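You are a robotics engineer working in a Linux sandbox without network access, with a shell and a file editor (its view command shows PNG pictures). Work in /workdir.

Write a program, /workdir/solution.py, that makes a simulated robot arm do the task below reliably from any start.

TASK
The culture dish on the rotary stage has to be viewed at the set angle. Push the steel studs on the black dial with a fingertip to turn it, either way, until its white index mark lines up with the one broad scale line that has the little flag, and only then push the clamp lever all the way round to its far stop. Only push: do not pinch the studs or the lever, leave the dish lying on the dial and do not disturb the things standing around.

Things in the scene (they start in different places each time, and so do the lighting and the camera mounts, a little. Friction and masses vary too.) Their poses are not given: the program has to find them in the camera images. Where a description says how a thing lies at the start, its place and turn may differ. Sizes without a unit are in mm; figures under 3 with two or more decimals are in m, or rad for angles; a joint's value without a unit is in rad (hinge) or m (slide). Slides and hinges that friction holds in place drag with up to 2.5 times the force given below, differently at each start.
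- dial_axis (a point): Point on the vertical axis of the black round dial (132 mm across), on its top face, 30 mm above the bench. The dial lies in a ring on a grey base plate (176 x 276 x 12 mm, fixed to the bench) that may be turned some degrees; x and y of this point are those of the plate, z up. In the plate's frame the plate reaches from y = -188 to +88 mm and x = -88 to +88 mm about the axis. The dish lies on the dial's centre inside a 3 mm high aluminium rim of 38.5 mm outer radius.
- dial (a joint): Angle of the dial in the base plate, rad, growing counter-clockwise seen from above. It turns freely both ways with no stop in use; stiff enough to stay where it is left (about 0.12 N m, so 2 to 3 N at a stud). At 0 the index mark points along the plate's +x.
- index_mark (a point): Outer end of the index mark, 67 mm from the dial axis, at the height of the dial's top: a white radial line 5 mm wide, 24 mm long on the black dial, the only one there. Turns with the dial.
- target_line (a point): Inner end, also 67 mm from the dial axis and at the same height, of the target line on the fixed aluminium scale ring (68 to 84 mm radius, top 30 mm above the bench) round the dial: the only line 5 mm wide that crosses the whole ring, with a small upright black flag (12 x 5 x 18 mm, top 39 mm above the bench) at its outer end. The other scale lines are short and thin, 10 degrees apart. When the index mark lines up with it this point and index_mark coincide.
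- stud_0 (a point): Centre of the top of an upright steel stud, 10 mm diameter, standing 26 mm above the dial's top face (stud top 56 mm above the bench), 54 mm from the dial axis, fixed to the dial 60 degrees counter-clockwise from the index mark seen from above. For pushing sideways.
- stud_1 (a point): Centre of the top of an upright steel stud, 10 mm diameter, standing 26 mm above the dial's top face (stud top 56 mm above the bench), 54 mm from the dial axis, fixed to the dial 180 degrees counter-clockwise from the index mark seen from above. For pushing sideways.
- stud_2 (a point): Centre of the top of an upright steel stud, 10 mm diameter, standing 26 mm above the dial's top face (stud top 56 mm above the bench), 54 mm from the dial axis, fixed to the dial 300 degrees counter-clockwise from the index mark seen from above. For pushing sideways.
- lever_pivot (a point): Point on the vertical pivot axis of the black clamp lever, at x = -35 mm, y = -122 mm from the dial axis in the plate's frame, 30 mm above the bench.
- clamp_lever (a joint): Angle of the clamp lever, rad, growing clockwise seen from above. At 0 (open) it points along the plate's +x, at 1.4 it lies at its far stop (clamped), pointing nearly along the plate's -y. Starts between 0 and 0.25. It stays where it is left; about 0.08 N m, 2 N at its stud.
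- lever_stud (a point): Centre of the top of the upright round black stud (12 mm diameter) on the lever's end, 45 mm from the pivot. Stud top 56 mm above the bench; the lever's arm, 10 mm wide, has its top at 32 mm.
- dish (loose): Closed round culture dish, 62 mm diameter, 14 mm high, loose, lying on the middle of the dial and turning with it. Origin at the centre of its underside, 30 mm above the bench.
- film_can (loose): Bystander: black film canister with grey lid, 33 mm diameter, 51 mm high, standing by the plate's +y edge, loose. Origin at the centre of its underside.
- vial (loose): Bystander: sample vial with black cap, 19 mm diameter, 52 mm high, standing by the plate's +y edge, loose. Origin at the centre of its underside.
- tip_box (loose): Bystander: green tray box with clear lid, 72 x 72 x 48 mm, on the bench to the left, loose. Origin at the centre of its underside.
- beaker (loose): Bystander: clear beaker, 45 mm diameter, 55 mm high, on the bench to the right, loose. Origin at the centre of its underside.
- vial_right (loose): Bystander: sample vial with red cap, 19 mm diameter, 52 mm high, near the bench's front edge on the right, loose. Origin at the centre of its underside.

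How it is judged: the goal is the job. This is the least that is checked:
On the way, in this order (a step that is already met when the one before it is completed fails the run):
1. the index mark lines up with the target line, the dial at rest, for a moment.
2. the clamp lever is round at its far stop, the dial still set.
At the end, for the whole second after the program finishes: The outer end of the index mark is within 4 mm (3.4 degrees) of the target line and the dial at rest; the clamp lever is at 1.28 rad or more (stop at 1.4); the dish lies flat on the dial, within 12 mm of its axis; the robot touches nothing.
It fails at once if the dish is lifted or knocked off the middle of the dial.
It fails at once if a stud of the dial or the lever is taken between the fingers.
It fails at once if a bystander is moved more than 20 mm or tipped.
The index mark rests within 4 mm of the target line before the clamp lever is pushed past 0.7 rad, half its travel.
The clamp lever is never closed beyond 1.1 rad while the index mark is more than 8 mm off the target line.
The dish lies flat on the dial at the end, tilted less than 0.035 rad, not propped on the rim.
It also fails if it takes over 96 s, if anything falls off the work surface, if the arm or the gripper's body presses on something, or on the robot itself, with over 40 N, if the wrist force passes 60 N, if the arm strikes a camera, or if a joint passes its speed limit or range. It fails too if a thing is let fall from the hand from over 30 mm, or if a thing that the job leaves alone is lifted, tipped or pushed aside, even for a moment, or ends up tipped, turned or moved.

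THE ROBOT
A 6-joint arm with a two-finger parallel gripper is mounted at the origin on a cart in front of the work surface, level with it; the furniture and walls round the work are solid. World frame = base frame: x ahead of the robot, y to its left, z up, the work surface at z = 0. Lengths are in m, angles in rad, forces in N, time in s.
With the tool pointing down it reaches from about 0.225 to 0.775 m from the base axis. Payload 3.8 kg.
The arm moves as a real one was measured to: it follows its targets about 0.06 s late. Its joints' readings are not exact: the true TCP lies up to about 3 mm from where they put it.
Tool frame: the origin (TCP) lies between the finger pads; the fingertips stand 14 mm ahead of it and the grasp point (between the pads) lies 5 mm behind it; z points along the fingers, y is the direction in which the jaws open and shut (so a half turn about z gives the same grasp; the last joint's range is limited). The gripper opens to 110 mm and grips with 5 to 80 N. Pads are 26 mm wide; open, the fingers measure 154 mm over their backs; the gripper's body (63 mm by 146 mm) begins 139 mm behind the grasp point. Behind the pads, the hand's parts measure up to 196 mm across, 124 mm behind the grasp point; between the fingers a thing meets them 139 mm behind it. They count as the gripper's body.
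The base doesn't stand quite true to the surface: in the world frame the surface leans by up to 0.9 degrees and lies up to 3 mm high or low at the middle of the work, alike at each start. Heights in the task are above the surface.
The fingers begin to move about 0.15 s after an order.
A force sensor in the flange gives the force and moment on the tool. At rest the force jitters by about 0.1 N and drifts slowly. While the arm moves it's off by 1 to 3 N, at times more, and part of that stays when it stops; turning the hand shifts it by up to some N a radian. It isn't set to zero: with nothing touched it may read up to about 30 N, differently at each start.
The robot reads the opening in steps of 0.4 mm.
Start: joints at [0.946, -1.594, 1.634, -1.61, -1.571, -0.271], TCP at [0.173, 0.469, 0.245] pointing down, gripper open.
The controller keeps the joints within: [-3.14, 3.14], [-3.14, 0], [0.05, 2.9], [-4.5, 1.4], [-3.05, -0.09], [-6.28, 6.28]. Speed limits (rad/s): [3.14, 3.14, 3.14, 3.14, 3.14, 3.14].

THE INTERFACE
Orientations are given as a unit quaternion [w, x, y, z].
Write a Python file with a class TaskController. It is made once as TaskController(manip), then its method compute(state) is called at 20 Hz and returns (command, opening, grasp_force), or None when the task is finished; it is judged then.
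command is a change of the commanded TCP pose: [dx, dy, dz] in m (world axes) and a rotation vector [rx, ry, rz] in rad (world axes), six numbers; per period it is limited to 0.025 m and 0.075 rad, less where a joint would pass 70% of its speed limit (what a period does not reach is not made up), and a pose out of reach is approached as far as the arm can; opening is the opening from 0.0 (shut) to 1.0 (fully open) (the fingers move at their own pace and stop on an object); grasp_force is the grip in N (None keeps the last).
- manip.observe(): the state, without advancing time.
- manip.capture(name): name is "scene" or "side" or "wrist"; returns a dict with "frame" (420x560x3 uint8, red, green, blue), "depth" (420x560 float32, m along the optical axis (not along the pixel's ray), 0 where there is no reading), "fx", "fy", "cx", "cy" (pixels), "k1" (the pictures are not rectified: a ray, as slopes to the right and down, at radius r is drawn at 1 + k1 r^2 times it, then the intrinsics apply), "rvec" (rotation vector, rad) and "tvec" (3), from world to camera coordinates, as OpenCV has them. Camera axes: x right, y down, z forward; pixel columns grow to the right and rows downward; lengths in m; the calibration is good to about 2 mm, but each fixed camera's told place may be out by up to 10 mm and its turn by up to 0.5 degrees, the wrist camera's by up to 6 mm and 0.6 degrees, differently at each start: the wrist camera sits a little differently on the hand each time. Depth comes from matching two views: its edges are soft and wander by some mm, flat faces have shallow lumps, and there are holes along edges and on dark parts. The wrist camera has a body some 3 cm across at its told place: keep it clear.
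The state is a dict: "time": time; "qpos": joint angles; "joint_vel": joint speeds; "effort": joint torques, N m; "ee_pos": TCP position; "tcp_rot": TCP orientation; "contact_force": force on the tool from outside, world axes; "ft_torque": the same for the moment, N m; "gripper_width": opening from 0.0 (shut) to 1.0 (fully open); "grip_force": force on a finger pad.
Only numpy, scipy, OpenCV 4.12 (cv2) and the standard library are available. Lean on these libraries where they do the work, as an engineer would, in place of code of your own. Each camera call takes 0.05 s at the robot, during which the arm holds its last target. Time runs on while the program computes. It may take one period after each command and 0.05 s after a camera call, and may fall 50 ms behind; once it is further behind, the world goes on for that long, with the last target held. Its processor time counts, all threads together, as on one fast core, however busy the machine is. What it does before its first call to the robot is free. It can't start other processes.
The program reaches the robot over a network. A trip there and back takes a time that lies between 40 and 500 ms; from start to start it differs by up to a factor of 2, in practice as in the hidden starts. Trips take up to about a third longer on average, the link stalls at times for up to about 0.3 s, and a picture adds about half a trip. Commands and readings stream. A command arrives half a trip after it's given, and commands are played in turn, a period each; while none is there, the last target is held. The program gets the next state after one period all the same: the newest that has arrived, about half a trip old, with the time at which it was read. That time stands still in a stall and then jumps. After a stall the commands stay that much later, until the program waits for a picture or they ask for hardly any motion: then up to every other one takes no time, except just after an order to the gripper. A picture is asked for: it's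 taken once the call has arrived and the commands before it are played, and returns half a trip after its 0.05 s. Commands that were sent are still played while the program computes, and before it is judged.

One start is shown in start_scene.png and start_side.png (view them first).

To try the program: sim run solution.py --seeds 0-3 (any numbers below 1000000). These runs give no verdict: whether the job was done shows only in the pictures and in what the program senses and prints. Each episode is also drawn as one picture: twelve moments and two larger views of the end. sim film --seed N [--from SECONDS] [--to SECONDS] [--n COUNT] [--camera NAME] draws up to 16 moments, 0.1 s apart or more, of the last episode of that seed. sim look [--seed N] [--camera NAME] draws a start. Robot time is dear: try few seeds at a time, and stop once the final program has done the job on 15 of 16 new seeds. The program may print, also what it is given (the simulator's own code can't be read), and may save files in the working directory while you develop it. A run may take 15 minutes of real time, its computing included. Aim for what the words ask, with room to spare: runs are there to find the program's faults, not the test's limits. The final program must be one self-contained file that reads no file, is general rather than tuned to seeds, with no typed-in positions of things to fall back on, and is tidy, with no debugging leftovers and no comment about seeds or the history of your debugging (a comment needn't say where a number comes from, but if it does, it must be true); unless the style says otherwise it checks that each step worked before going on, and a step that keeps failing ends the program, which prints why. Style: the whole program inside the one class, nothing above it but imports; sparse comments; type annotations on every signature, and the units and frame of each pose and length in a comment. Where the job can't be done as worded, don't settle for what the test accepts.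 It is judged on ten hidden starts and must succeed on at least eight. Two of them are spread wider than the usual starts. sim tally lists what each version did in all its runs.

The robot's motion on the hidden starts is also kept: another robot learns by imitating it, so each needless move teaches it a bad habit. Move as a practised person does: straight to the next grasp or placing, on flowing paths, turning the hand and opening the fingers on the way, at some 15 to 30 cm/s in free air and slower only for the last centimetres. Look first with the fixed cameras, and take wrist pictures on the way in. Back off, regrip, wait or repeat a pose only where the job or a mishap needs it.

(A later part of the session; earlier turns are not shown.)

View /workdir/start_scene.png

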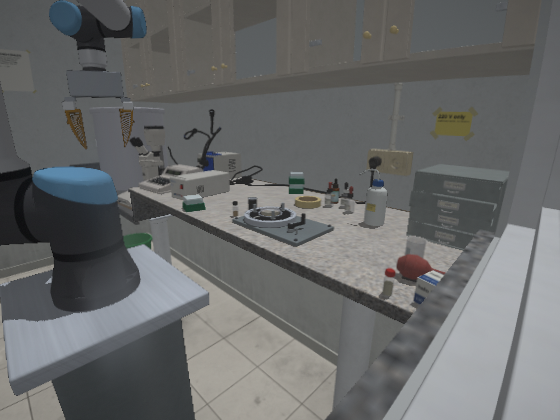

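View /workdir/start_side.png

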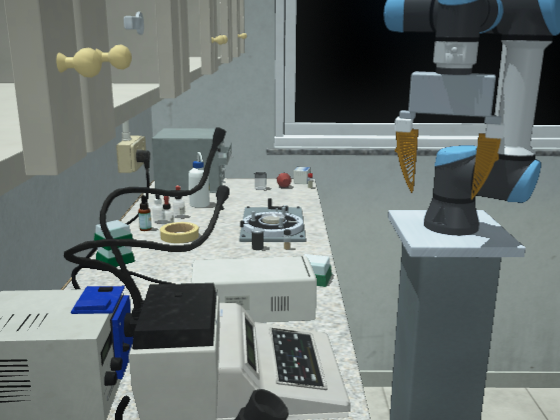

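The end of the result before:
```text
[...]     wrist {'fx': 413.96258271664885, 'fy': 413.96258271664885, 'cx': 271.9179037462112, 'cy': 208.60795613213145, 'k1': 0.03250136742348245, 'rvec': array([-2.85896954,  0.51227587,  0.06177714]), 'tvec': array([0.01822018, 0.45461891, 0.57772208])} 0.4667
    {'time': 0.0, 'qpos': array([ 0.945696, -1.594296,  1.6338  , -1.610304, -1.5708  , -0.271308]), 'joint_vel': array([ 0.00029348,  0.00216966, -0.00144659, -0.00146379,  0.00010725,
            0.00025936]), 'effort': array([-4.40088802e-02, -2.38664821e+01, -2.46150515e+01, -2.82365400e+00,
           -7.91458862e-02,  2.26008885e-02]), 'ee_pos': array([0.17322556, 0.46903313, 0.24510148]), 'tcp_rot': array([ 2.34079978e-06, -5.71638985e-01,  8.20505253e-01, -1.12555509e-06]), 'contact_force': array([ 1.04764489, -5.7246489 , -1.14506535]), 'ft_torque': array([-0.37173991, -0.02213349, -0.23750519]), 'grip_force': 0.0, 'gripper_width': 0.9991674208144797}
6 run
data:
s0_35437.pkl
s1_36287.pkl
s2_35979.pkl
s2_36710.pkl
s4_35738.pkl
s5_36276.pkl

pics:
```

```bash
cd /workdir; cat > dev/u.py <<'E'
import numpy as np, cv2, pickle, glob
from scipy.spatial.transform import Rotation as Rot
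def KD(c): return np.array([[c['fx'],0,c['cx']],[0,c['fy'],c['cy']],[0,0,1]]), np.array([c['k1'],0,0,0])
def proj(c,P):
    K,D=KD(c); return cv2.projectPoints(np.asarray(P,float).reshape(-1,1,3),c['rvec'],c['tvec'],K,D)[0].reshape(-1,2)
def cloud(c):
    K,D=KD(c); u,v=np.meshgrid(np.arange(560.),np.arange(420.))
    n=cv2.undistortPoints(np.stack([u,v],-1).reshape(-1,1,2),K,D).reshape(420,560,2)
    p=np.dstack([n,np.ones((420,560))])*c['depth'][...,None]
    R=cv2.Rodrigues(c['rvec'])[0]; return (p-c['tvec'])@R
def ortho(c,x0,x1,y0,y1,z,res):
    xs=np.arange(x1,x0,-res); ys=np.arange(y1,y0,-res)
    Y,X=np.meshgrid(ys,xs); uv=proj(c,np.dstack([X,Y,np.full_like(X,z)])).reshape(*X.shape,2).astype('f4')
    return cv2.remap(c['frame'],uv[...,0],uv[...,1],cv2.INTER_CUBIC)
def save(n,im): cv2.imwrite(n,im[...,::-1] if im.ndim==3 else im)
E
cat > dev/v.py <<'E'
from u import *
rows=[];r2=[]
for f in sorted(glob.glob('../data/s*.pkl')):
    d=pickle.load(open(f,'rb'))
    a=cv2.resize(d['scene']['frame'][180:260,215:355],None,fx=4,fy=4,interpolation=cv2.INTER_CUBIC)
    b=cv2.resize(d['side']['frame'][185:265,200:340],None,fx=4,fy=4,interpolation=cv2.INTER_CUBIC)
    h=[]
    for n,sl in(('scene',np.s_[180:260,215:355]),('side',np.s_[185:265,200:340])):
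        z=cloud(d[n])[...,2]; m=cv2.applyColorMap(np.clip((z+.02)/.09*255,0,255).astype('u1'),cv2.COLORMAP_JET)[...,::-1].copy(); m[d[n]['depth']==0]=0
        h.append(cv2.resize(m[sl],None,fx=4,fy=4,interpolation=0))
    rows.append(np.hstack([a,h[0],b,h[1]]))
    r2.append(np.vstack([ortho(d[n],.3,.8,-.3,.3,.03,.002) for n in('scene','side')]))
save('../pics/a.png',np.vstack(rows)); save('../pics/b.png',np.hstack(r2)); save('../pics/c.png',d['wrist']['frame'])
for n in('scene','side','wrist'):
    c=d[n];R=cv2.Rodrigues(c['rvec'])[0];print(n,-R.T@c['tvec'],R[2])
st=d['st'];Rt=Rot.from_quat(st['tcp_rot'],scalar_first=True).as_matrix()
print(Rt);print('cam in tool',Rt.T@(-R.T@c['tvec']-st['ee_pos']));print(Rt.T@R.T)
E
cd dev; python3 v.py
```

View /workdir/pics/a.png

View /workdir/pics/b.png

View /workdir/pics/c.png

```text
scene [-0.08338245 -0.58801667  0.32454563] [ 0.67822001  0.66035012 -0.32242105]
side [0.48948681 1.52314592 0.55586499] [ 0.00629802 -0.95469471 -0.29752034]
wrist [0.18393786 0.54931983 0.45297606] [-0.08257458 -0.2231177  -0.97128777]
[[-3.46468998e-01 -9.38061423e-01  5.12809937e-06]
 [-9.38061423e-01  3.46468998e-01  8.29137098e-07]
 [-2.55450898e-06 -4.52320189e-06 -1.00000000e+00]]
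cam in tool [-0.07902587  0.01776711 -0.20787445]
[[ 7.92852711e-04  9.71286850e-01  2.37910124e-01]
 [-9.99999685e-01  7.76842062e-04  1.61052338e-04]
 [-2.83905737e-05 -2.37910177e-01  9.71287160e-01]]
```

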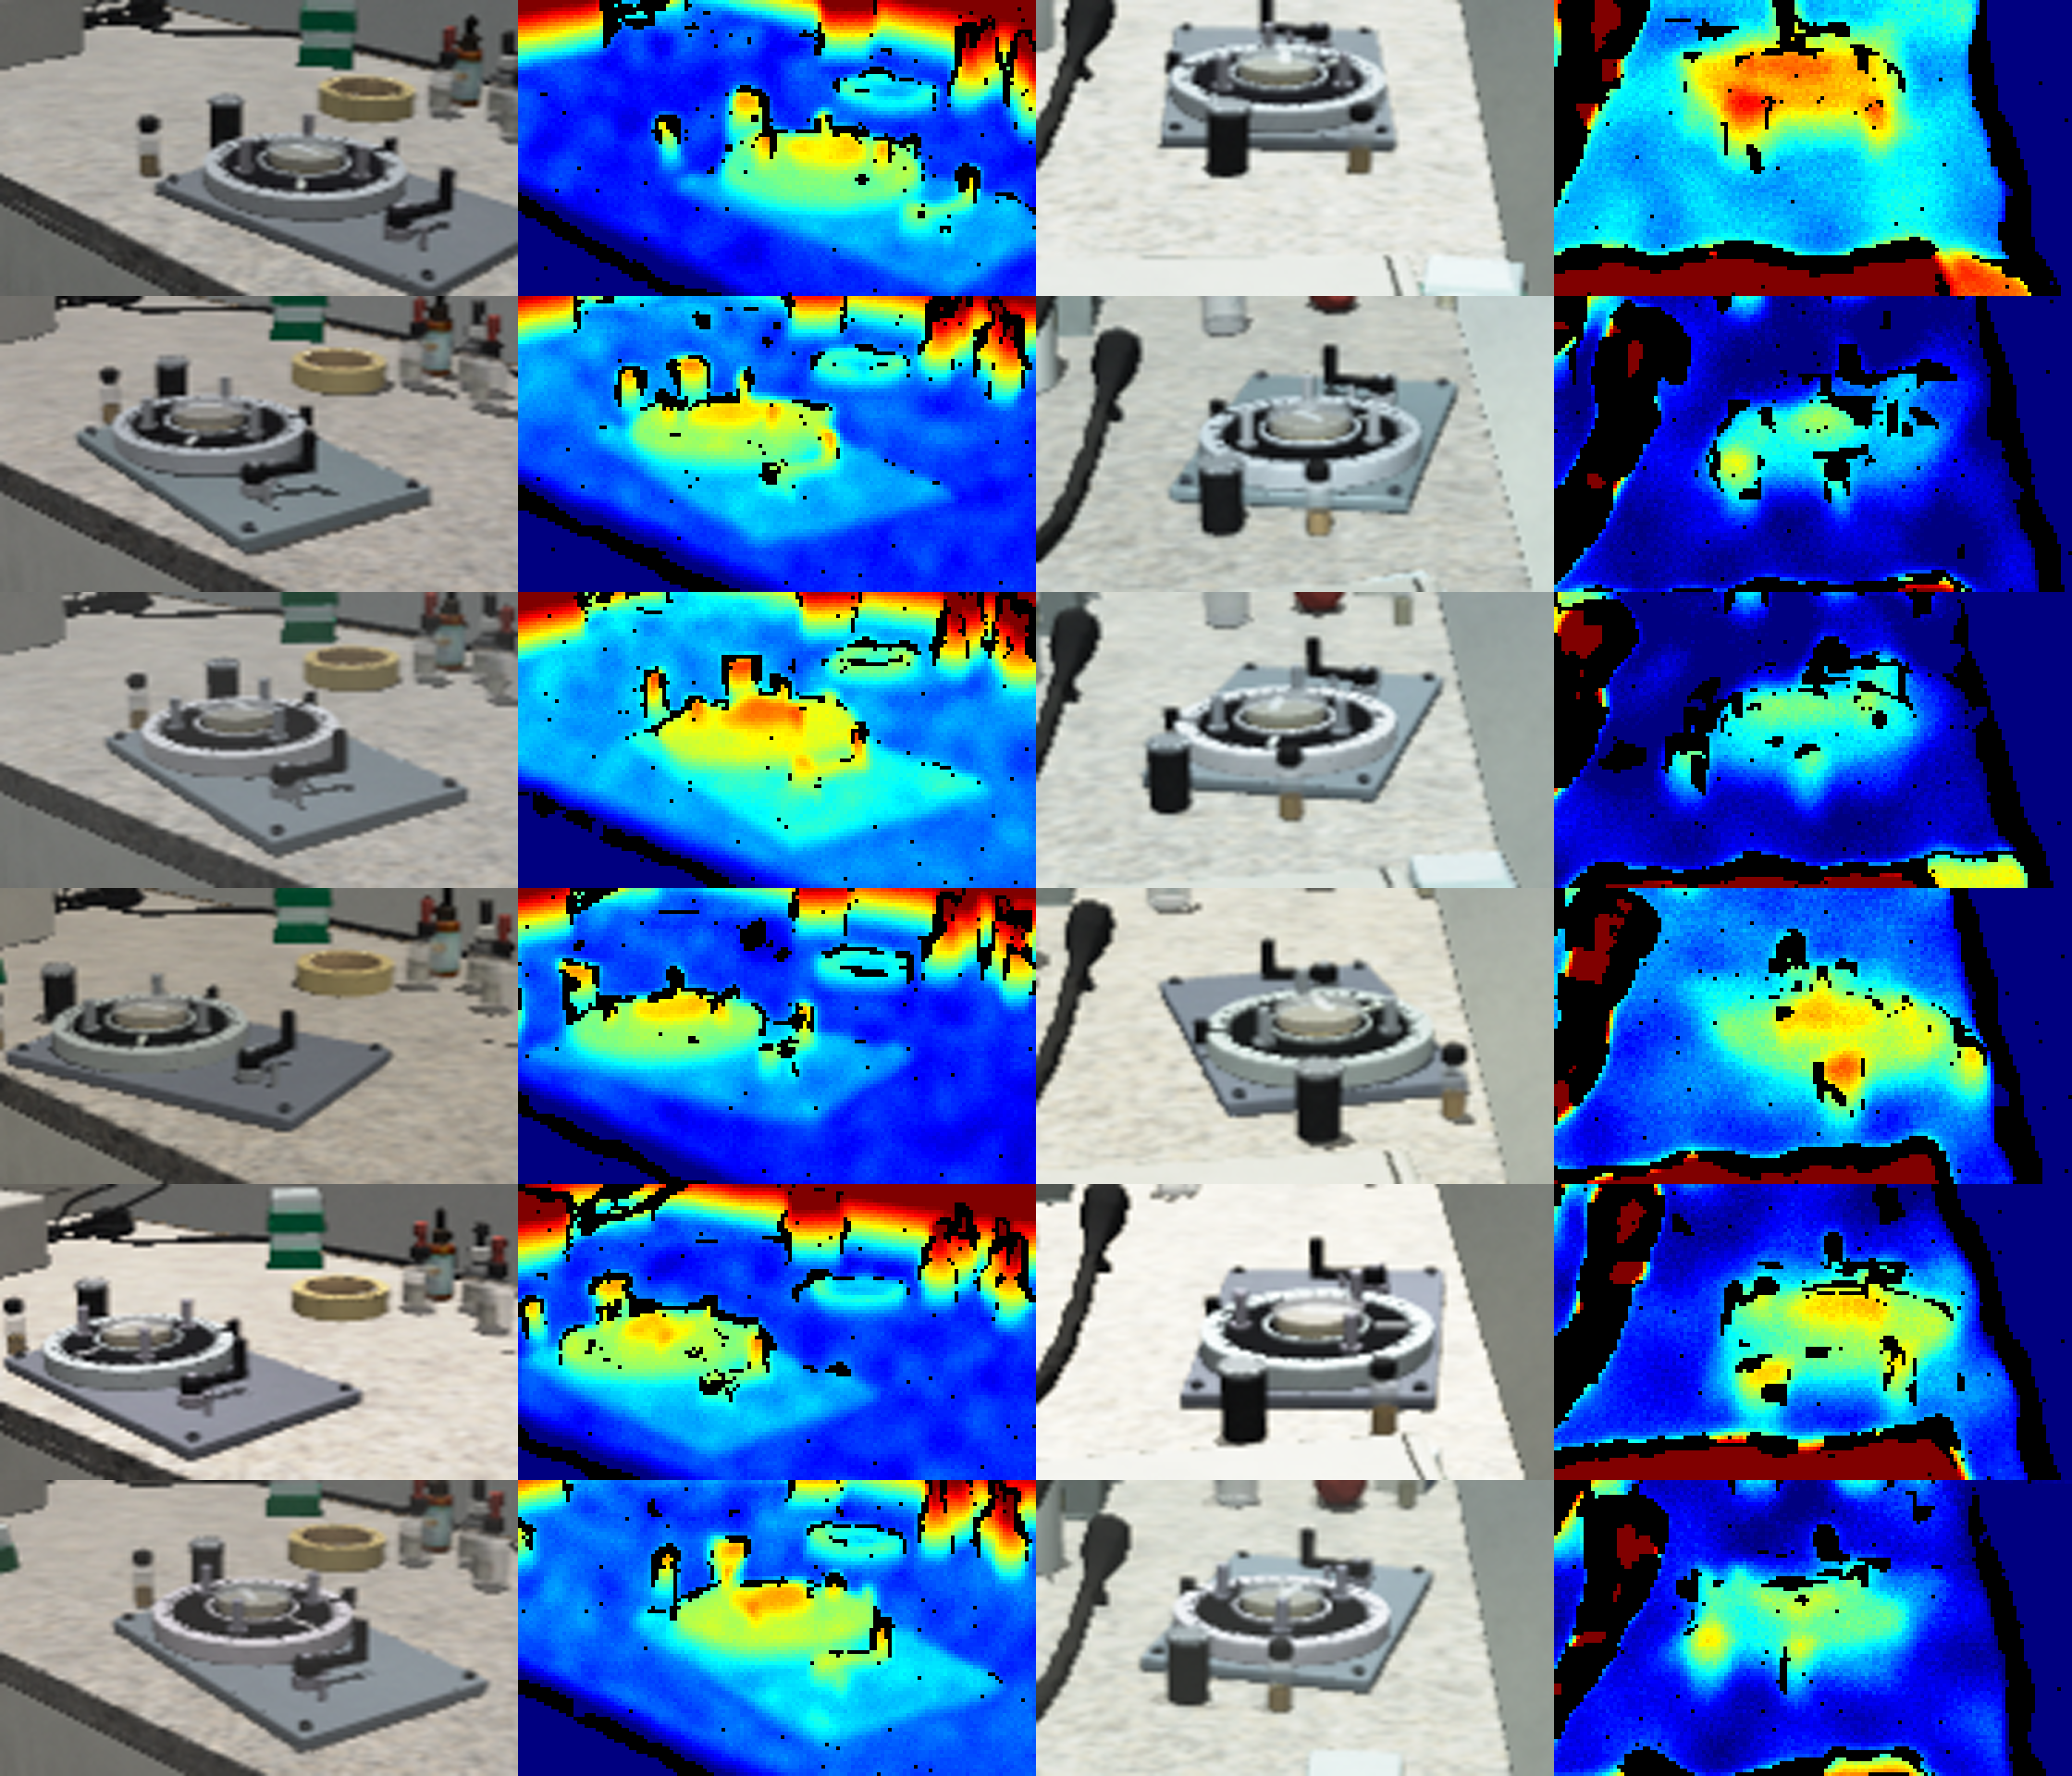

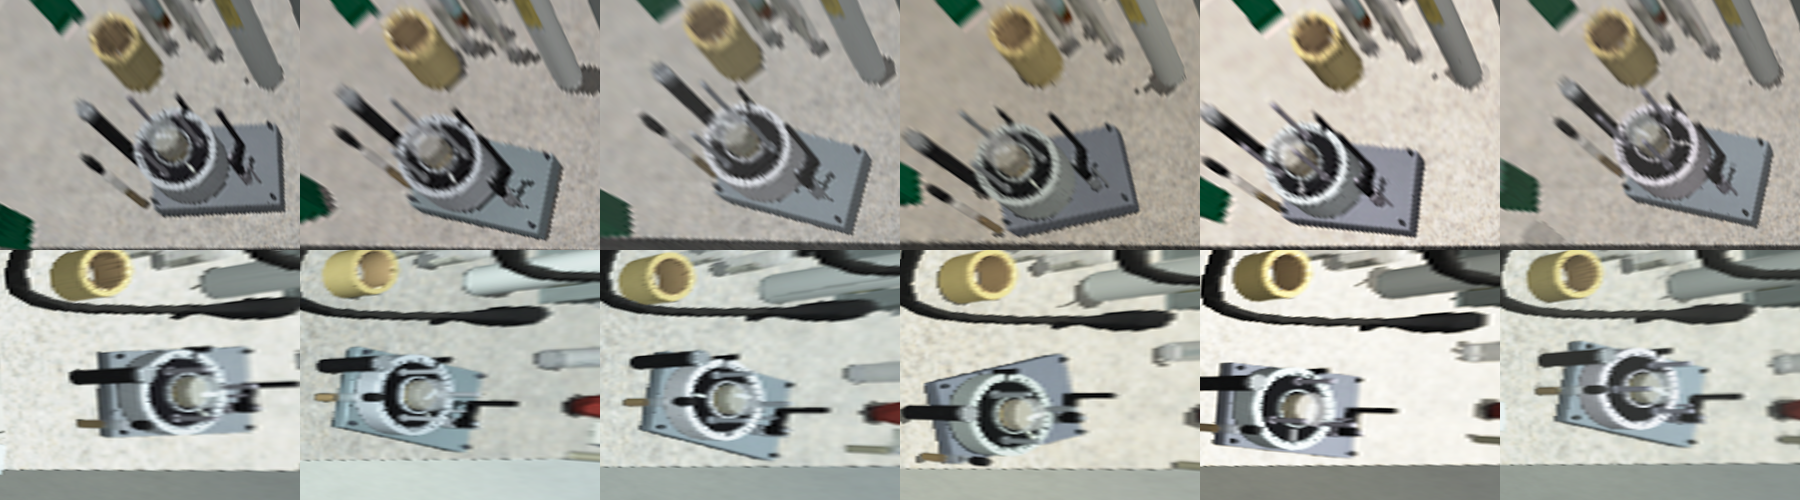

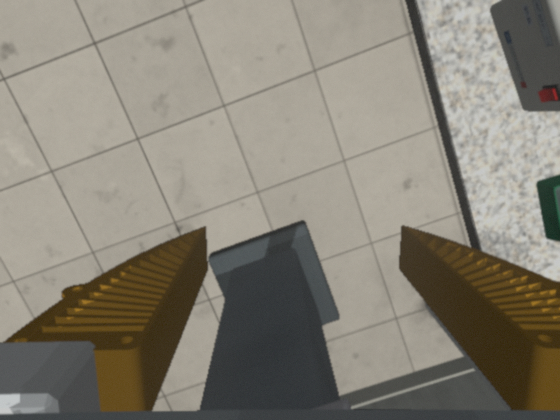

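```bash
cd /workdir/dev; cat > v2.py <<'E'
from u import *
d=pickle.load(open(sorted(glob.glob('../data/s*.pkl'))[2],'rb'))
P=np.vstack([cloud(d[n])[d[n]['depth']>0] for n in('scene','side')])
im=np.zeros((900,1500,3),'u1')
Q=P[(P[:,2]>-.05)&(P[:,2]<.4)]; Q=Q[np.argsort(Q[:,2])]
col=cv2.applyColorMap(np.clip(Q[:,2]/.4*255,0,255).astype('u1')[:,None],cv2.COLORMAP_JET)[:,0,::-1]
for p,c in zip(Q,col):
    u,v=int(450-p[1]*600),int(800-p[0]*600)
    if 0<=u<900: cv2.circle(im,(u,v),1,tuple(int(x) for x in c),-1)
for p in P[abs(P[:,1]-.1)<.5]:
    if p[0]>0: cv2.circle(im,(int(900+p[0]*600),int(800-p[2]*600)),0,(255,255,255))
for k in range(11):
    cv2.line(im,(900+60*k,0),(900+60*k,900),(90,0,0));cv2.line(im,(0,800-60*k),(1500,800-60*k),(90,0,0))
for k in range(15): cv2.line(im,(30+60*k,0),(30+60*k,900),(90,0,0))
save('../pics/a.png',im)
E
python3 v2.py
cat > cap1.py <<'E'
import numpy as np, pickle, time, os
from scipy.spatial.transform import Rotation as Rot
class TaskController:
    def __init__(s, m): s.m=m; s.g=s.run()
    def compute(s, st):
        s.st=st
        return next(s.g,None)
    def go(s,p,yaw,op,T):
        p=np.array(p); n=int(T*20); dp=p-s.p; dy=yaw-s.yaw; l=0
        for i in range(1,n+1):
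            t=i/n; f=t**3*(10-15*t+6*t*t)
            yield np.r_[dp*(f-l),0,0,dy*(f-l)],op,20
            l=f
        s.p=p;s.yaw=yaw
    def run(s):
        s.p=s.st['ee_pos'].copy(); R=Rot.from_quat(s.st['tcp_rot'],scalar_first=True).as_matrix(); s.yaw=np.arctan2(R[1,0],R[0,0])
        out=[]
        def cap(*ns):
            d={n:s.m.capture(n) for n in ns}; d['st']=s.m.observe(); out.append(d); print(d['st']['time'],d['st']['ee_pos'],d['st']['gripper_width'],d['st']['qpos'])
        cap('scene','side','wrist')
        for p,y,T in (([.45,.1,.2],-np.pi,2.2),([.45,0,.15],-np.pi,1.),([.45,0,.10],-np.pi,1.),([.48,-.05,.10],-np.pi*1.5,2.2),([.48,.05,.10],-np.pi*.5,4)):
            yield from s.go(p,y,0,T)
            cap('wrist')
            yield from s.go(p,y,0,.4)
            cap('wrist','scene','side')
        pickle.dump(out,open('../data/w_%d.pkl'%(int(abs(out[0]['scene']['tvec'][0])*1e5)) if os.path.exists('../data') else 'data/w_%d.pkl'%(int(abs(out[0]['scene']['tvec'][0])*1e5)),'wb'))
E
cd ..; sim run dev/cap1.py --seeds 0-1; ls data pics
```

View /workdir/pics/a.png

```text
seed 0: ran (17.65 s, 0.06 s of it while the program computed)
  peaks (forces smoothed over 0.04 s; joint_speed as a share of its limit): {'wrist_N': 1.22, 'joint_speed': 0.43}
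  printed:
    0.4583 [0.17322556 0.46903313 0.24510148] 0.9991674208144797 [ 0.945696 -1.594296  1.6338   -1.610304 -1.5708   -0.271296]
    2.8417 [0.45001236 0.09995699 0.19997961] 0.0033755656108597288 [-0.076368 -1.6806    1.829508 -1.71966  -1.5708   -0.076272]
    3.75 [0.44999594 0.10000071 0.20000022] 0.0033755656108597288 [-0.076272 -1.68066   1.82952  -1.71966  -1.5708   -0.076272]
    4.9333 [ 4.49977047e-01 -7.38197755e-05  1.49951292e-01] 0.0033755656108597288 [-0.302532 -1.682076  1.961484 -1.850088 -1.570812 -0.30234 ]
    5.825 [ 4.49997831e-01 -5.90433897e-07  1.50000586e-01] 0.0033755656108597288 [-0.302364 -1.682148  1.961448 -1.8501   -1.5708   -0.302364]
    6.9917 [4.49970914e-01 7.80566074e-06 9.99547008e-02] 0.0033755656108597288 [-0.302364 -1.63758   2.057424 -1.990524 -1.5708   -0.302364]
    7.875 [ 4.49998762e-01 -8.80935254e-07  9.99993606e-02] 0.0033755656108597288 [-0.302364 -1.63764   2.057388 -1.990548 -1.5708   -0.302364]
    10.2917 [ 0.47999839 -0.0500055   0.09999824] 0.0033755656108597288 [-0.385164 -1.556544  1.978824 -1.993068 -1.5708    1.185624]
    11.2 [ 0.47999969 -0.05000002  0.1000038 ] 0.0033755656108597288 [-0.385152 -1.556556  1.978824 -1.993068 -1.5708    1.185648]
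    15.375 [0.47999823 0.04999609 0.09999951] 0.0033755656108597288 [-0.177576 -1.556556  1.978836 -1.99308  -1.5708   -1.748364]
    16.2583 [0.47999893 0.04999995 0.09999951] 0.0033755656108597288 [-0.177576 -1.556556  1.978836 -1.99308  -1.570788 -1.748364]
seed 1: ran (18.09 s, 0.07 s of it while the program computed)
  peaks (forces smoothed over 0.04 s; joint_speed as a share of its limit): {'wrist_N': 4.03, 'joint_speed': 0.43}
  printed:
    0.5 [0.17322556 0.46903313 0.24510148] 0.9991674208144797 [ 0.945696 -1.594296  1.6338   -1.610304 -1.5708   -0.271296]
    2.9083 [0.45001086 0.09995847 0.19997961] 0.0033755656108597288 [-0.076356 -1.6806    1.829508 -1.71966  -1.570812 -0.076284]
    3.8667 [0.44999594 0.10000071 0.20000022] 0.0033755656108597288 [-0.076272 -1.68066   1.82952  -1.71966  -1.5708   -0.076284]
    5.0583 [ 4.49977197e-01 -7.38664187e-05  1.49956447e-01] 0.0033755656108597288 [-0.302532 -1.682088  1.961484 -1.850088 -1.570812 -0.302352]
    6.0083 [ 4.49997831e-01 -5.90433897e-07  1.50000586e-01] 0.0033755656108597288 [-0.302364 -1.682148  1.961448 -1.8501   -1.5708   -0.302376]
    7.2 [4.49975386e-01 6.41080087e-06 9.99610550e-02] 0.0033755656108597288 [-0.302364 -1.637592  2.057424 -1.990536 -1.5708   -0.302376]
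    8.1583 [ 4.49998762e-01 -8.80935254e-07  9.99993606e-02] 0.0033755656108597288 [-0.302364 -1.63764   2.057388 -1.990548 -1.5708   -0.302376]
    10.55 [ 0.47999839 -0.0500055   0.09999824] 0.0033755656108597288 [-0.385164 -1.556544  1.978824 -1.993068 -1.5708    1.185612]
    11.5 [ 0.47999426 -0.04999782  0.09999831] 0.0033755656108597288 [-0.385152 -1.556556  1.978836 -1.993068 -1.5708    1.185636]
    15.7417 [0.47999893 0.04999995 0.09999951] 0.0033755656108597288 [-0.177576 -1.556556  1.978836 -1.99308  -1.570788 -1.748376]
    16.6833 [0.47999893 0.04999995 0.09999951] 0.0033755656108597288 [-0.177576 -1.556556  1.978836 -1.99308  -1.570788 -1.748376]
seed 0 drawn, picture: /workdir/pics/film_8_0.png
seed 1 drawn, picture: /workdir/pics/film_8_1.png
2 run
data:
s0_35437.pkl
s1_36287.pkl
s2_35979.pkl
s2_36710.pkl
s4_35738.pkl
s5_36276.pkl
w_35979.pkl
w_36710.pkl

pics:
a.png
b.png
c.png
film_8_0.png
film_8_1.png
```

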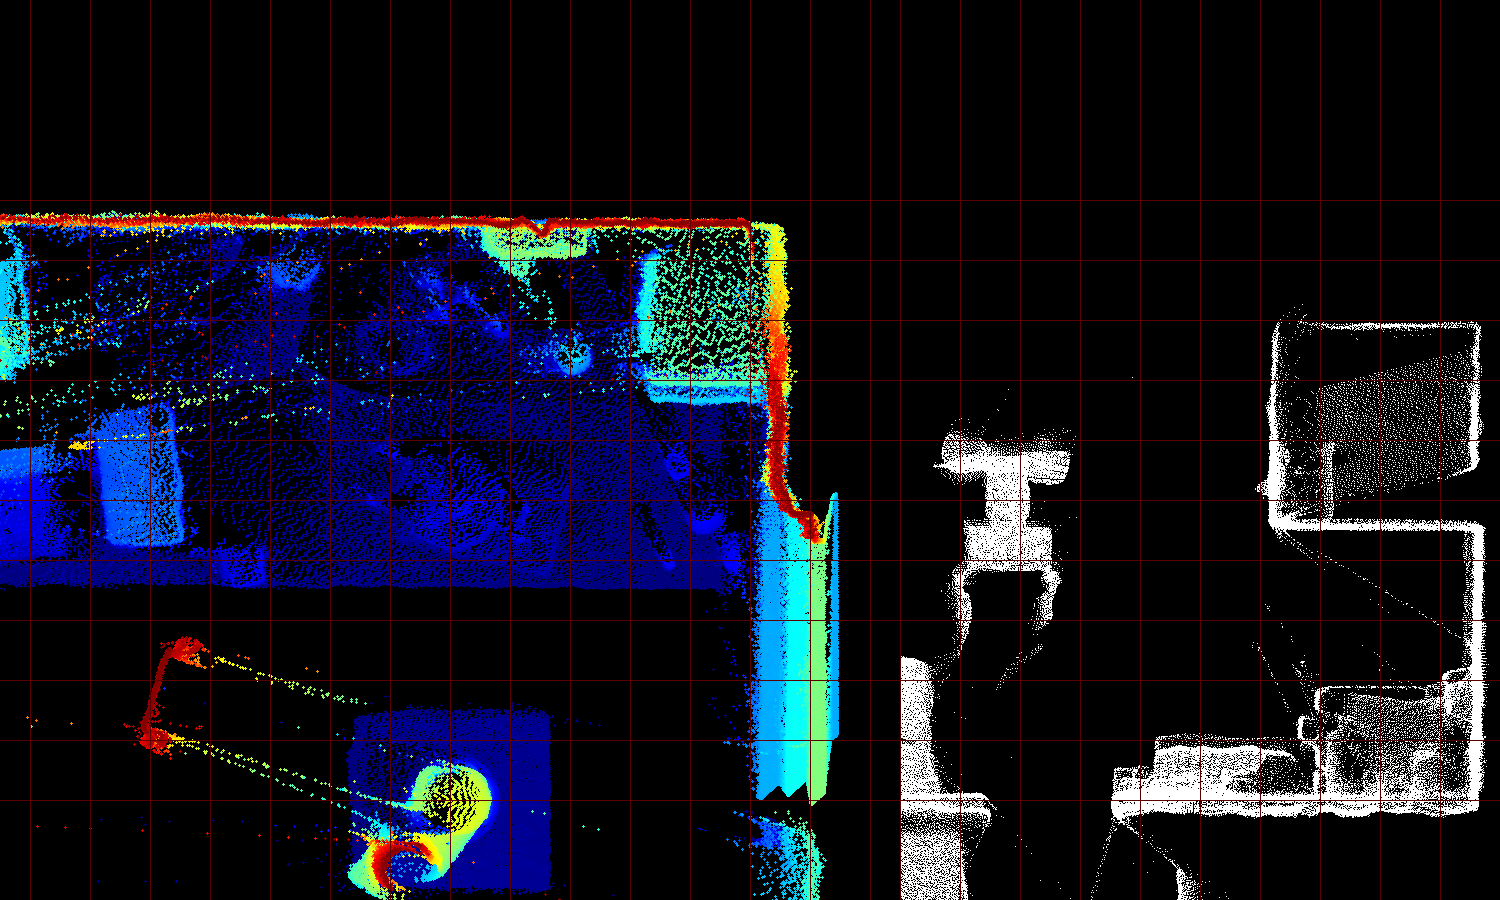

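```bash
cd /workdir/dev; cat > v3.py <<'E'
from u import *
rows=[]
for f in sorted(glob.glob('../data/w*.pkl')):
    o=pickle.load(open(f,'rb'))
    rows.append(np.hstack([o[i]['wrist']['frame'] for i in (1,2,4)]));rows.append(np.hstack([o[i]['wrist']['frame'] for i in (6,8,10)]))
save('../pics/a.png',np.vstack(rows))
c=o[6]['wrist']
m=cv2.applyColorMap(np.clip((c['depth']-.1)/.25*255,0,255).astype('u1'),cv2.COLORMAP_JET)[...,::-1].copy(); m[c['depth']==0]=0
save('../pics/b.png',np.vstack([np.hstack([o[i]['side']['frame'] for i in (6,8,10)]),np.hstack([o[6]['scene']['frame'],o[8]['scene']['frame'],m])]))
# FK
def fk(q):
    d=[.1625,0,0,.1333,.0997,.0996];a=[0,-.425,-.3922,0,0,0];al=[np.pi/2,0,0,np.pi/2,-np.pi/2,0];T=np.diag([-1.,-1,1,1])
    for i in range(6):
        c,s,ca,sa=np.cos(q[i]),np.sin(q[i]),np.cos(al[i]),np.sin(al[i])
        T=T@np.array([[c,-s*ca,s*sa,a[i]*c],[s,c*ca,-c*sa,a[i]*s],[0,sa,ca,d[i]],[0,0,0,1]]);print(i,T[:3,3].round(4))
fk(o[6]['st']['qpos']);print(o[6]['st']['ee_pos'])
E
python3 v3.py
```

View /workdir/pics/a.png

View /workdir/pics/b.png

```text
0 [0.     0.     0.1625]
1 [-0.0271  0.0085  0.5866]
2 [ 0.3148 -0.0982  0.4267]
3 [0.3545 0.0291 0.4267]
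4 [ 0.4497 -0.0006  0.4267]
5 [ 0.4497 -0.0006  0.3271]
[ 4.49998762e-01 -8.80935254e-07  9.99993606e-02]
```

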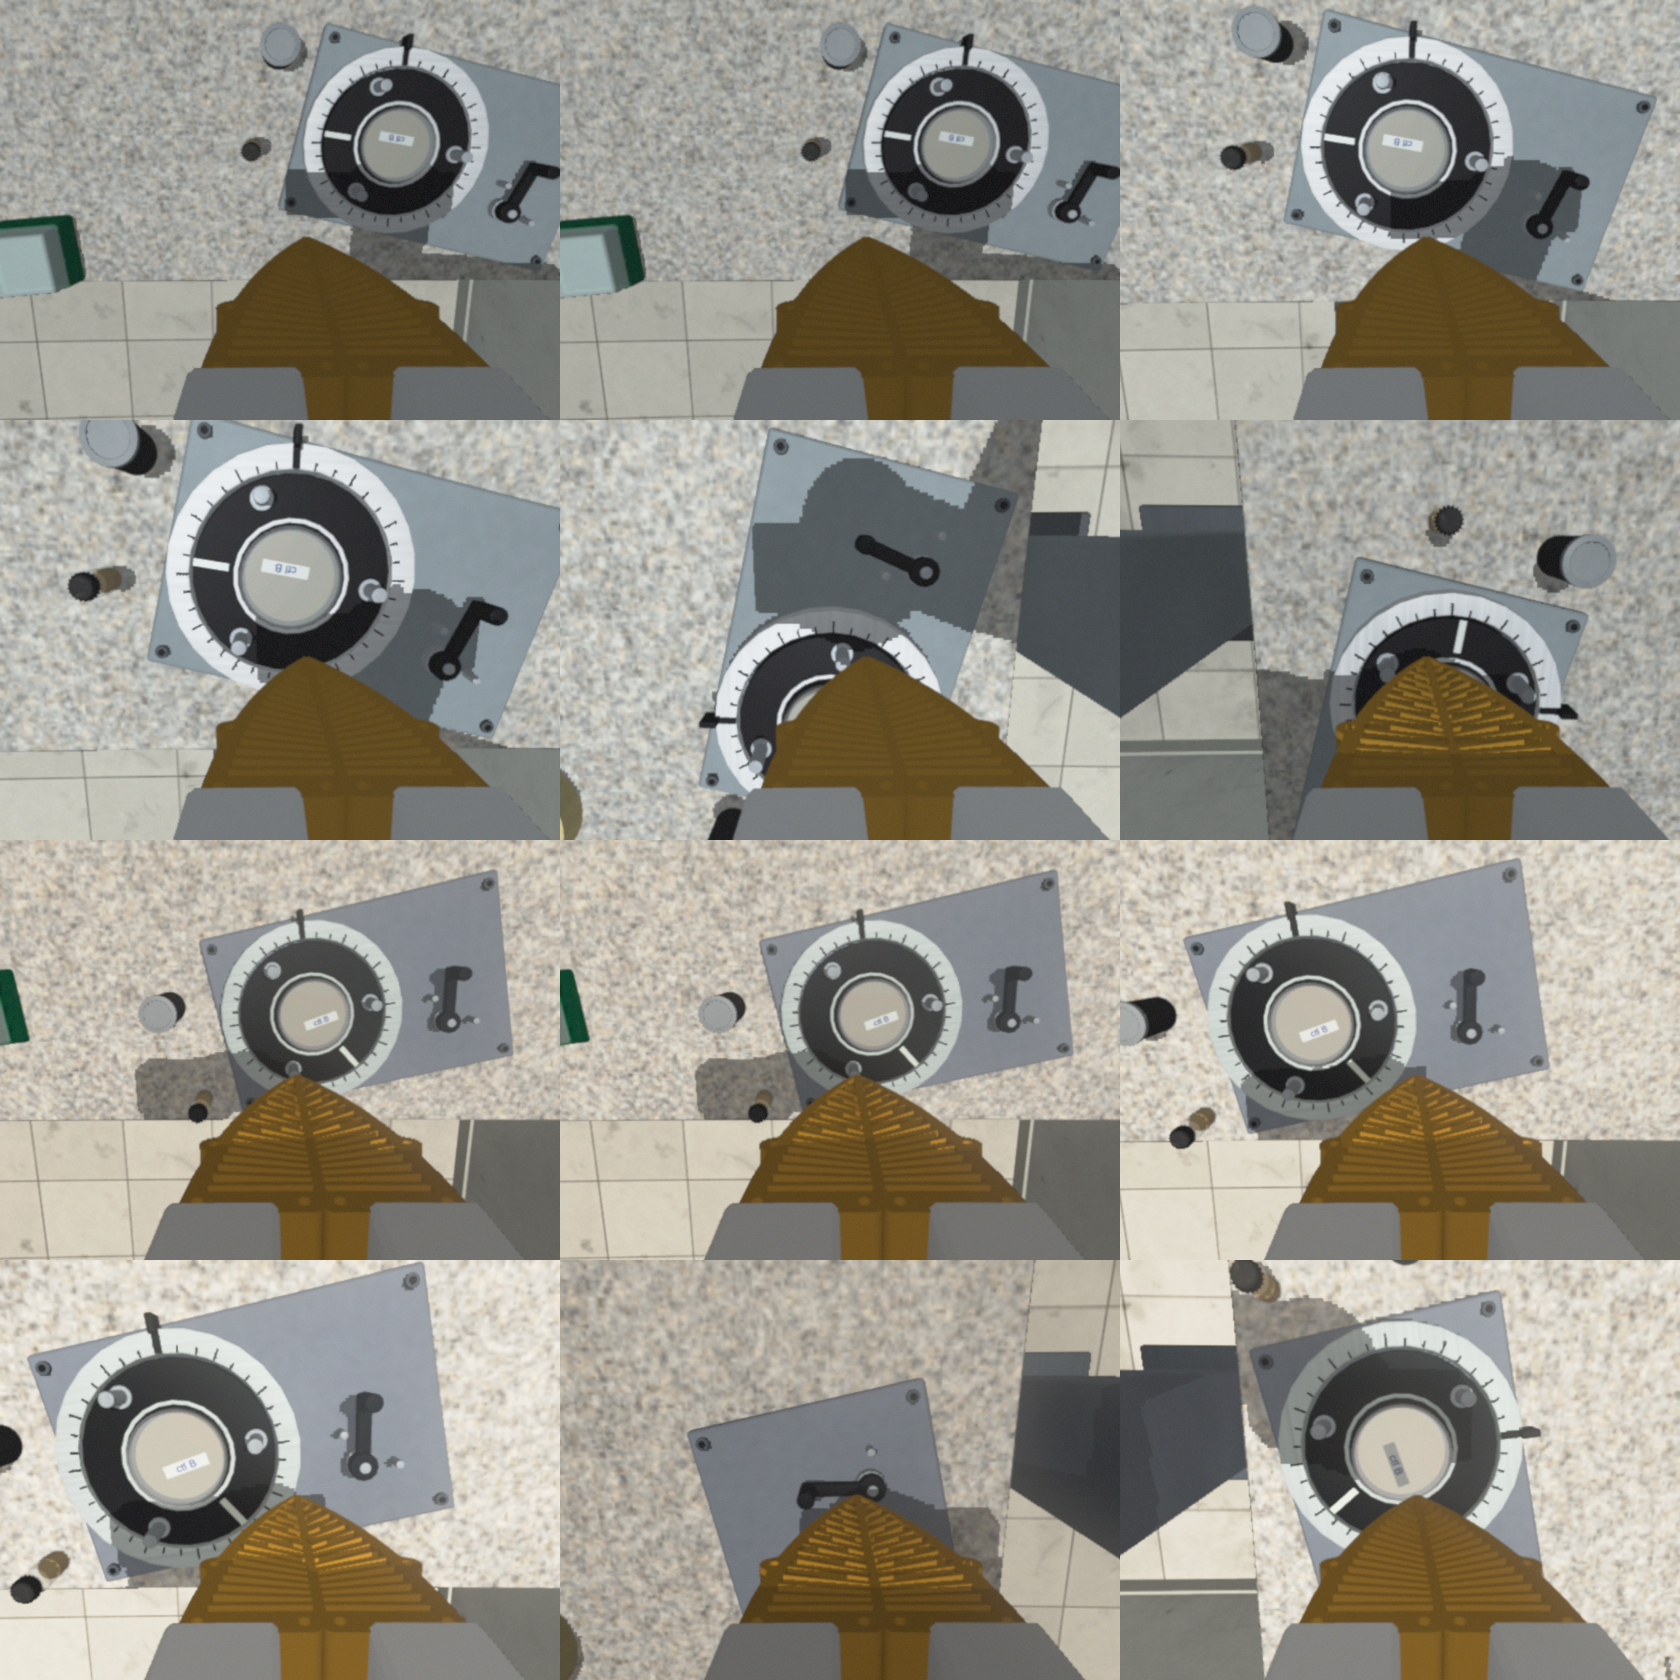

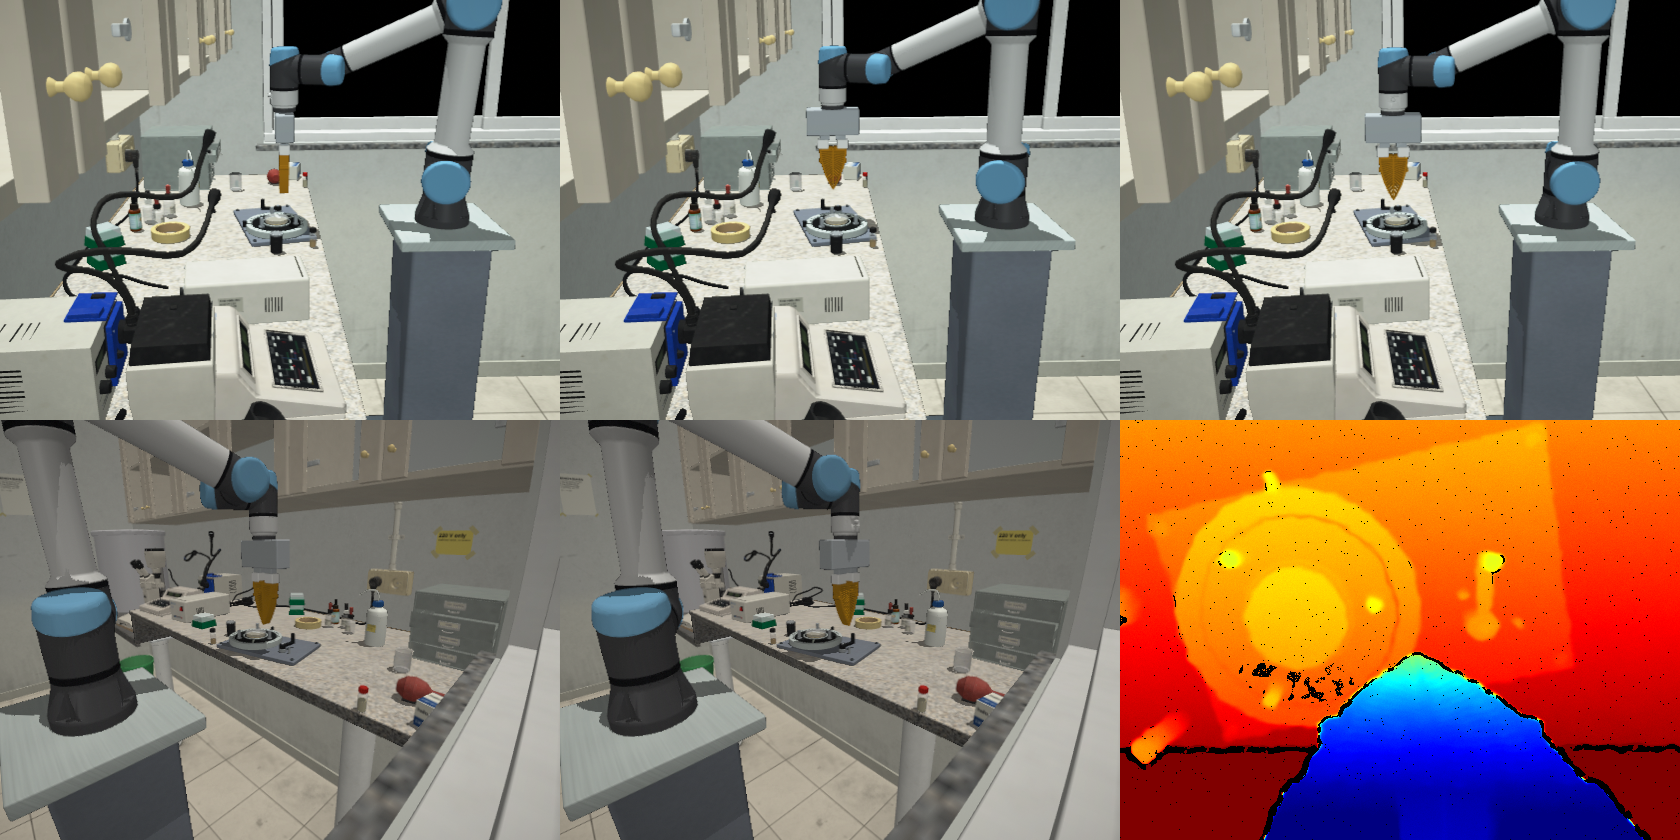

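```bash
cd /workdir/dev; cat > v4.py <<'E'
from u import *
rows=[];tips=[]
for f in sorted(glob.glob('../data/w*.pkl')):
    o=pickle.load(open(f,'rb'))
    rows.append(np.hstack([ortho(o[i]['wrist'],.39,.61,-.17,.17,.03,.0004) for i in (4,6)]))
    tips.append(cv2.resize(o[6]['wrist']['frame'][220:300,240:370],None,fx=6,fy=6,interpolation=cv2.INTER_CUBIC))
    for i in (2,4,6,8,10):
        c=o[i]['wrist'];P=cloud(c);z=P[...,2][c['depth']>0]
        h,e=np.histogram(z,np.arange(-.02,.06,.0005));h=cv2.GaussianBlur(h.astype(float)[None],(0,0),1.5)[0]
        print([round(e[k]*1e3,1) for k in range(1,len(h)-1) if h[k]>h[k-1] and h[k]>h[k+1] and h[k]>300])
    c=o[6]['wrist'];st=o[6]['st'];Rt=Rot.from_quat(st['tcp_rot'],scalar_first=True).as_matrix()
    T=(cloud(c)-st['ee_pos'])@Rt
    hsv=cv2.cvtColor(c['frame'],cv2.COLOR_RGB2HSV);m=(hsv[...,1]>130)&(hsv[...,0]>10)&(hsv[...,0]<30);m[:,:200]=0
    for v in range(232,300,4):
        us=np.nonzero(m[v])[0]
        if len(us): print(v,us.min(),us.max(),(T[v,int(us.mean())]*1e3).round(1),hsv[v,int(us.mean())])
save('../pics/a.png',np.vstack(rows));save('../pics/b.png',np.hstack(tips))
E
python3 v4.py
```

View /workdir/pics/a.png

View /workdir/pics/b.png

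```text
[np.float64(3.0), np.float64(10.0), np.float64(29.5), np.float64(42.5), np.float64(51.0)]
[np.float64(-2.5), np.float64(3.0), np.float64(10.5), np.float64(30.0), np.float64(43.5), np.float64(52.0)]
[np.float64(-2.0), np.float64(2.5), np.float64(10.5), np.float64(30.0), np.float64(43.5), np.float64(52.0)]
[np.float64(0.5), np.float64(11.5), np.float64(30.5)]
[np.float64(1.5), np.float64(13.0), np.float64(30.5), np.float64(50.5)]
236 305 305 [ -79.    17.8 -207.9] [ 19 139  57]
240 297 317 [-9.9 -1.   3.6] [ 20 174  91]
244 290 324 [-9.8 -0.4 -2.9] [ 20 170  93]
248 285 332 [-9.9 -0.4 -9.5] [ 20 170  93]
252 281 340 [ -9.9  -0.9 -15.4] [ 20 167  93]
256 276 347 [-10.4  -0.7 -22.4] [ 19 164  92]
260 272 355 [-10.6  -1.1 -28.2] [ 21 174  91]
264 267 362 [-10.6  -1.1 -33.2] [ 21 181  90]
268 263 369 [-10.1  -1.6 -36.6] [ 19 164  92]
272 259 376 [-10.4  -1.5 -41.8] [ 20 165  91]
276 255 382 [ -9.3  -1.7 -43.7] [ 20 162  93]
280 251 388 [ -9.3  -1.7 -47.9] [ 20 172  95]
284 248 394 [ -9.   -2.2 -51.2] [ 20 165  93]
288 244 400 [ -9.5  -2.  -56. ] [ 20 179  91]
292 242 405 [-10.2  -1.7 -61.2] [ 20 170  93]
296 239 410 [-10.1  -1.7 -64.4] [ 20 163  94]
[np.float64(0.0), np.float64(9.5), np.float64(28.5), np.float64(42.0)]
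[np.float64(-3.0), np.float64(10.0), np.float64(29.0), np.float64(42.5)]
[np.float64(-2.5), np.float64(10.0), np.float64(29.5), np.float64(43.0)]
[np.float64(-2.0), np.float64(10.5)]
[np.float64(-1.5), np.float64(11.0), np.float64(29.5), np.float64(42.5)]
236 294 299 [-10.    4.5  10.3] [ 18 137 121]
240 287 309 [-10.7   4.    1.3] [ 19 150 121]
244 279 317 [-10.3   4.3  -4.3] [ 18 148 122]
248 273 324 [-10.    4.6  -9.5] [ 19 154 121]
252 267 332 [-10.6   4.7 -17.4] [ 19 158 121]
256 261 339 [-10.9   4.6 -23.8] [ 19 164 120]
260 256 346 [-10.4   4.4 -27.5] [ 19 162 121]
264 251 353 [ -9.9   4.2 -31.4] [ 19 169 119]
268 246 359 [ -9.5   4.4 -35.1] [ 19 164 120]
272 242 365 [-10.4   4.5 -41.9] [ 19 166 120]
276 238 370 [-10.2   4.4 -45.7] [ 18 169 121]
280 234 376 [-10.7   4.4 -51. ] [ 19 175 118]
284 230 381 [-10.8   4.7 -55.1] [ 19 180 119]
288 227 386 [-10.6   4.5 -58.5] [ 20 177 118]
292 224 391 [-10.    4.3 -60.8] [ 19 174 120]
296 220 397 [ -9.7   4.2 -63.7] [ 19 177 118]
```

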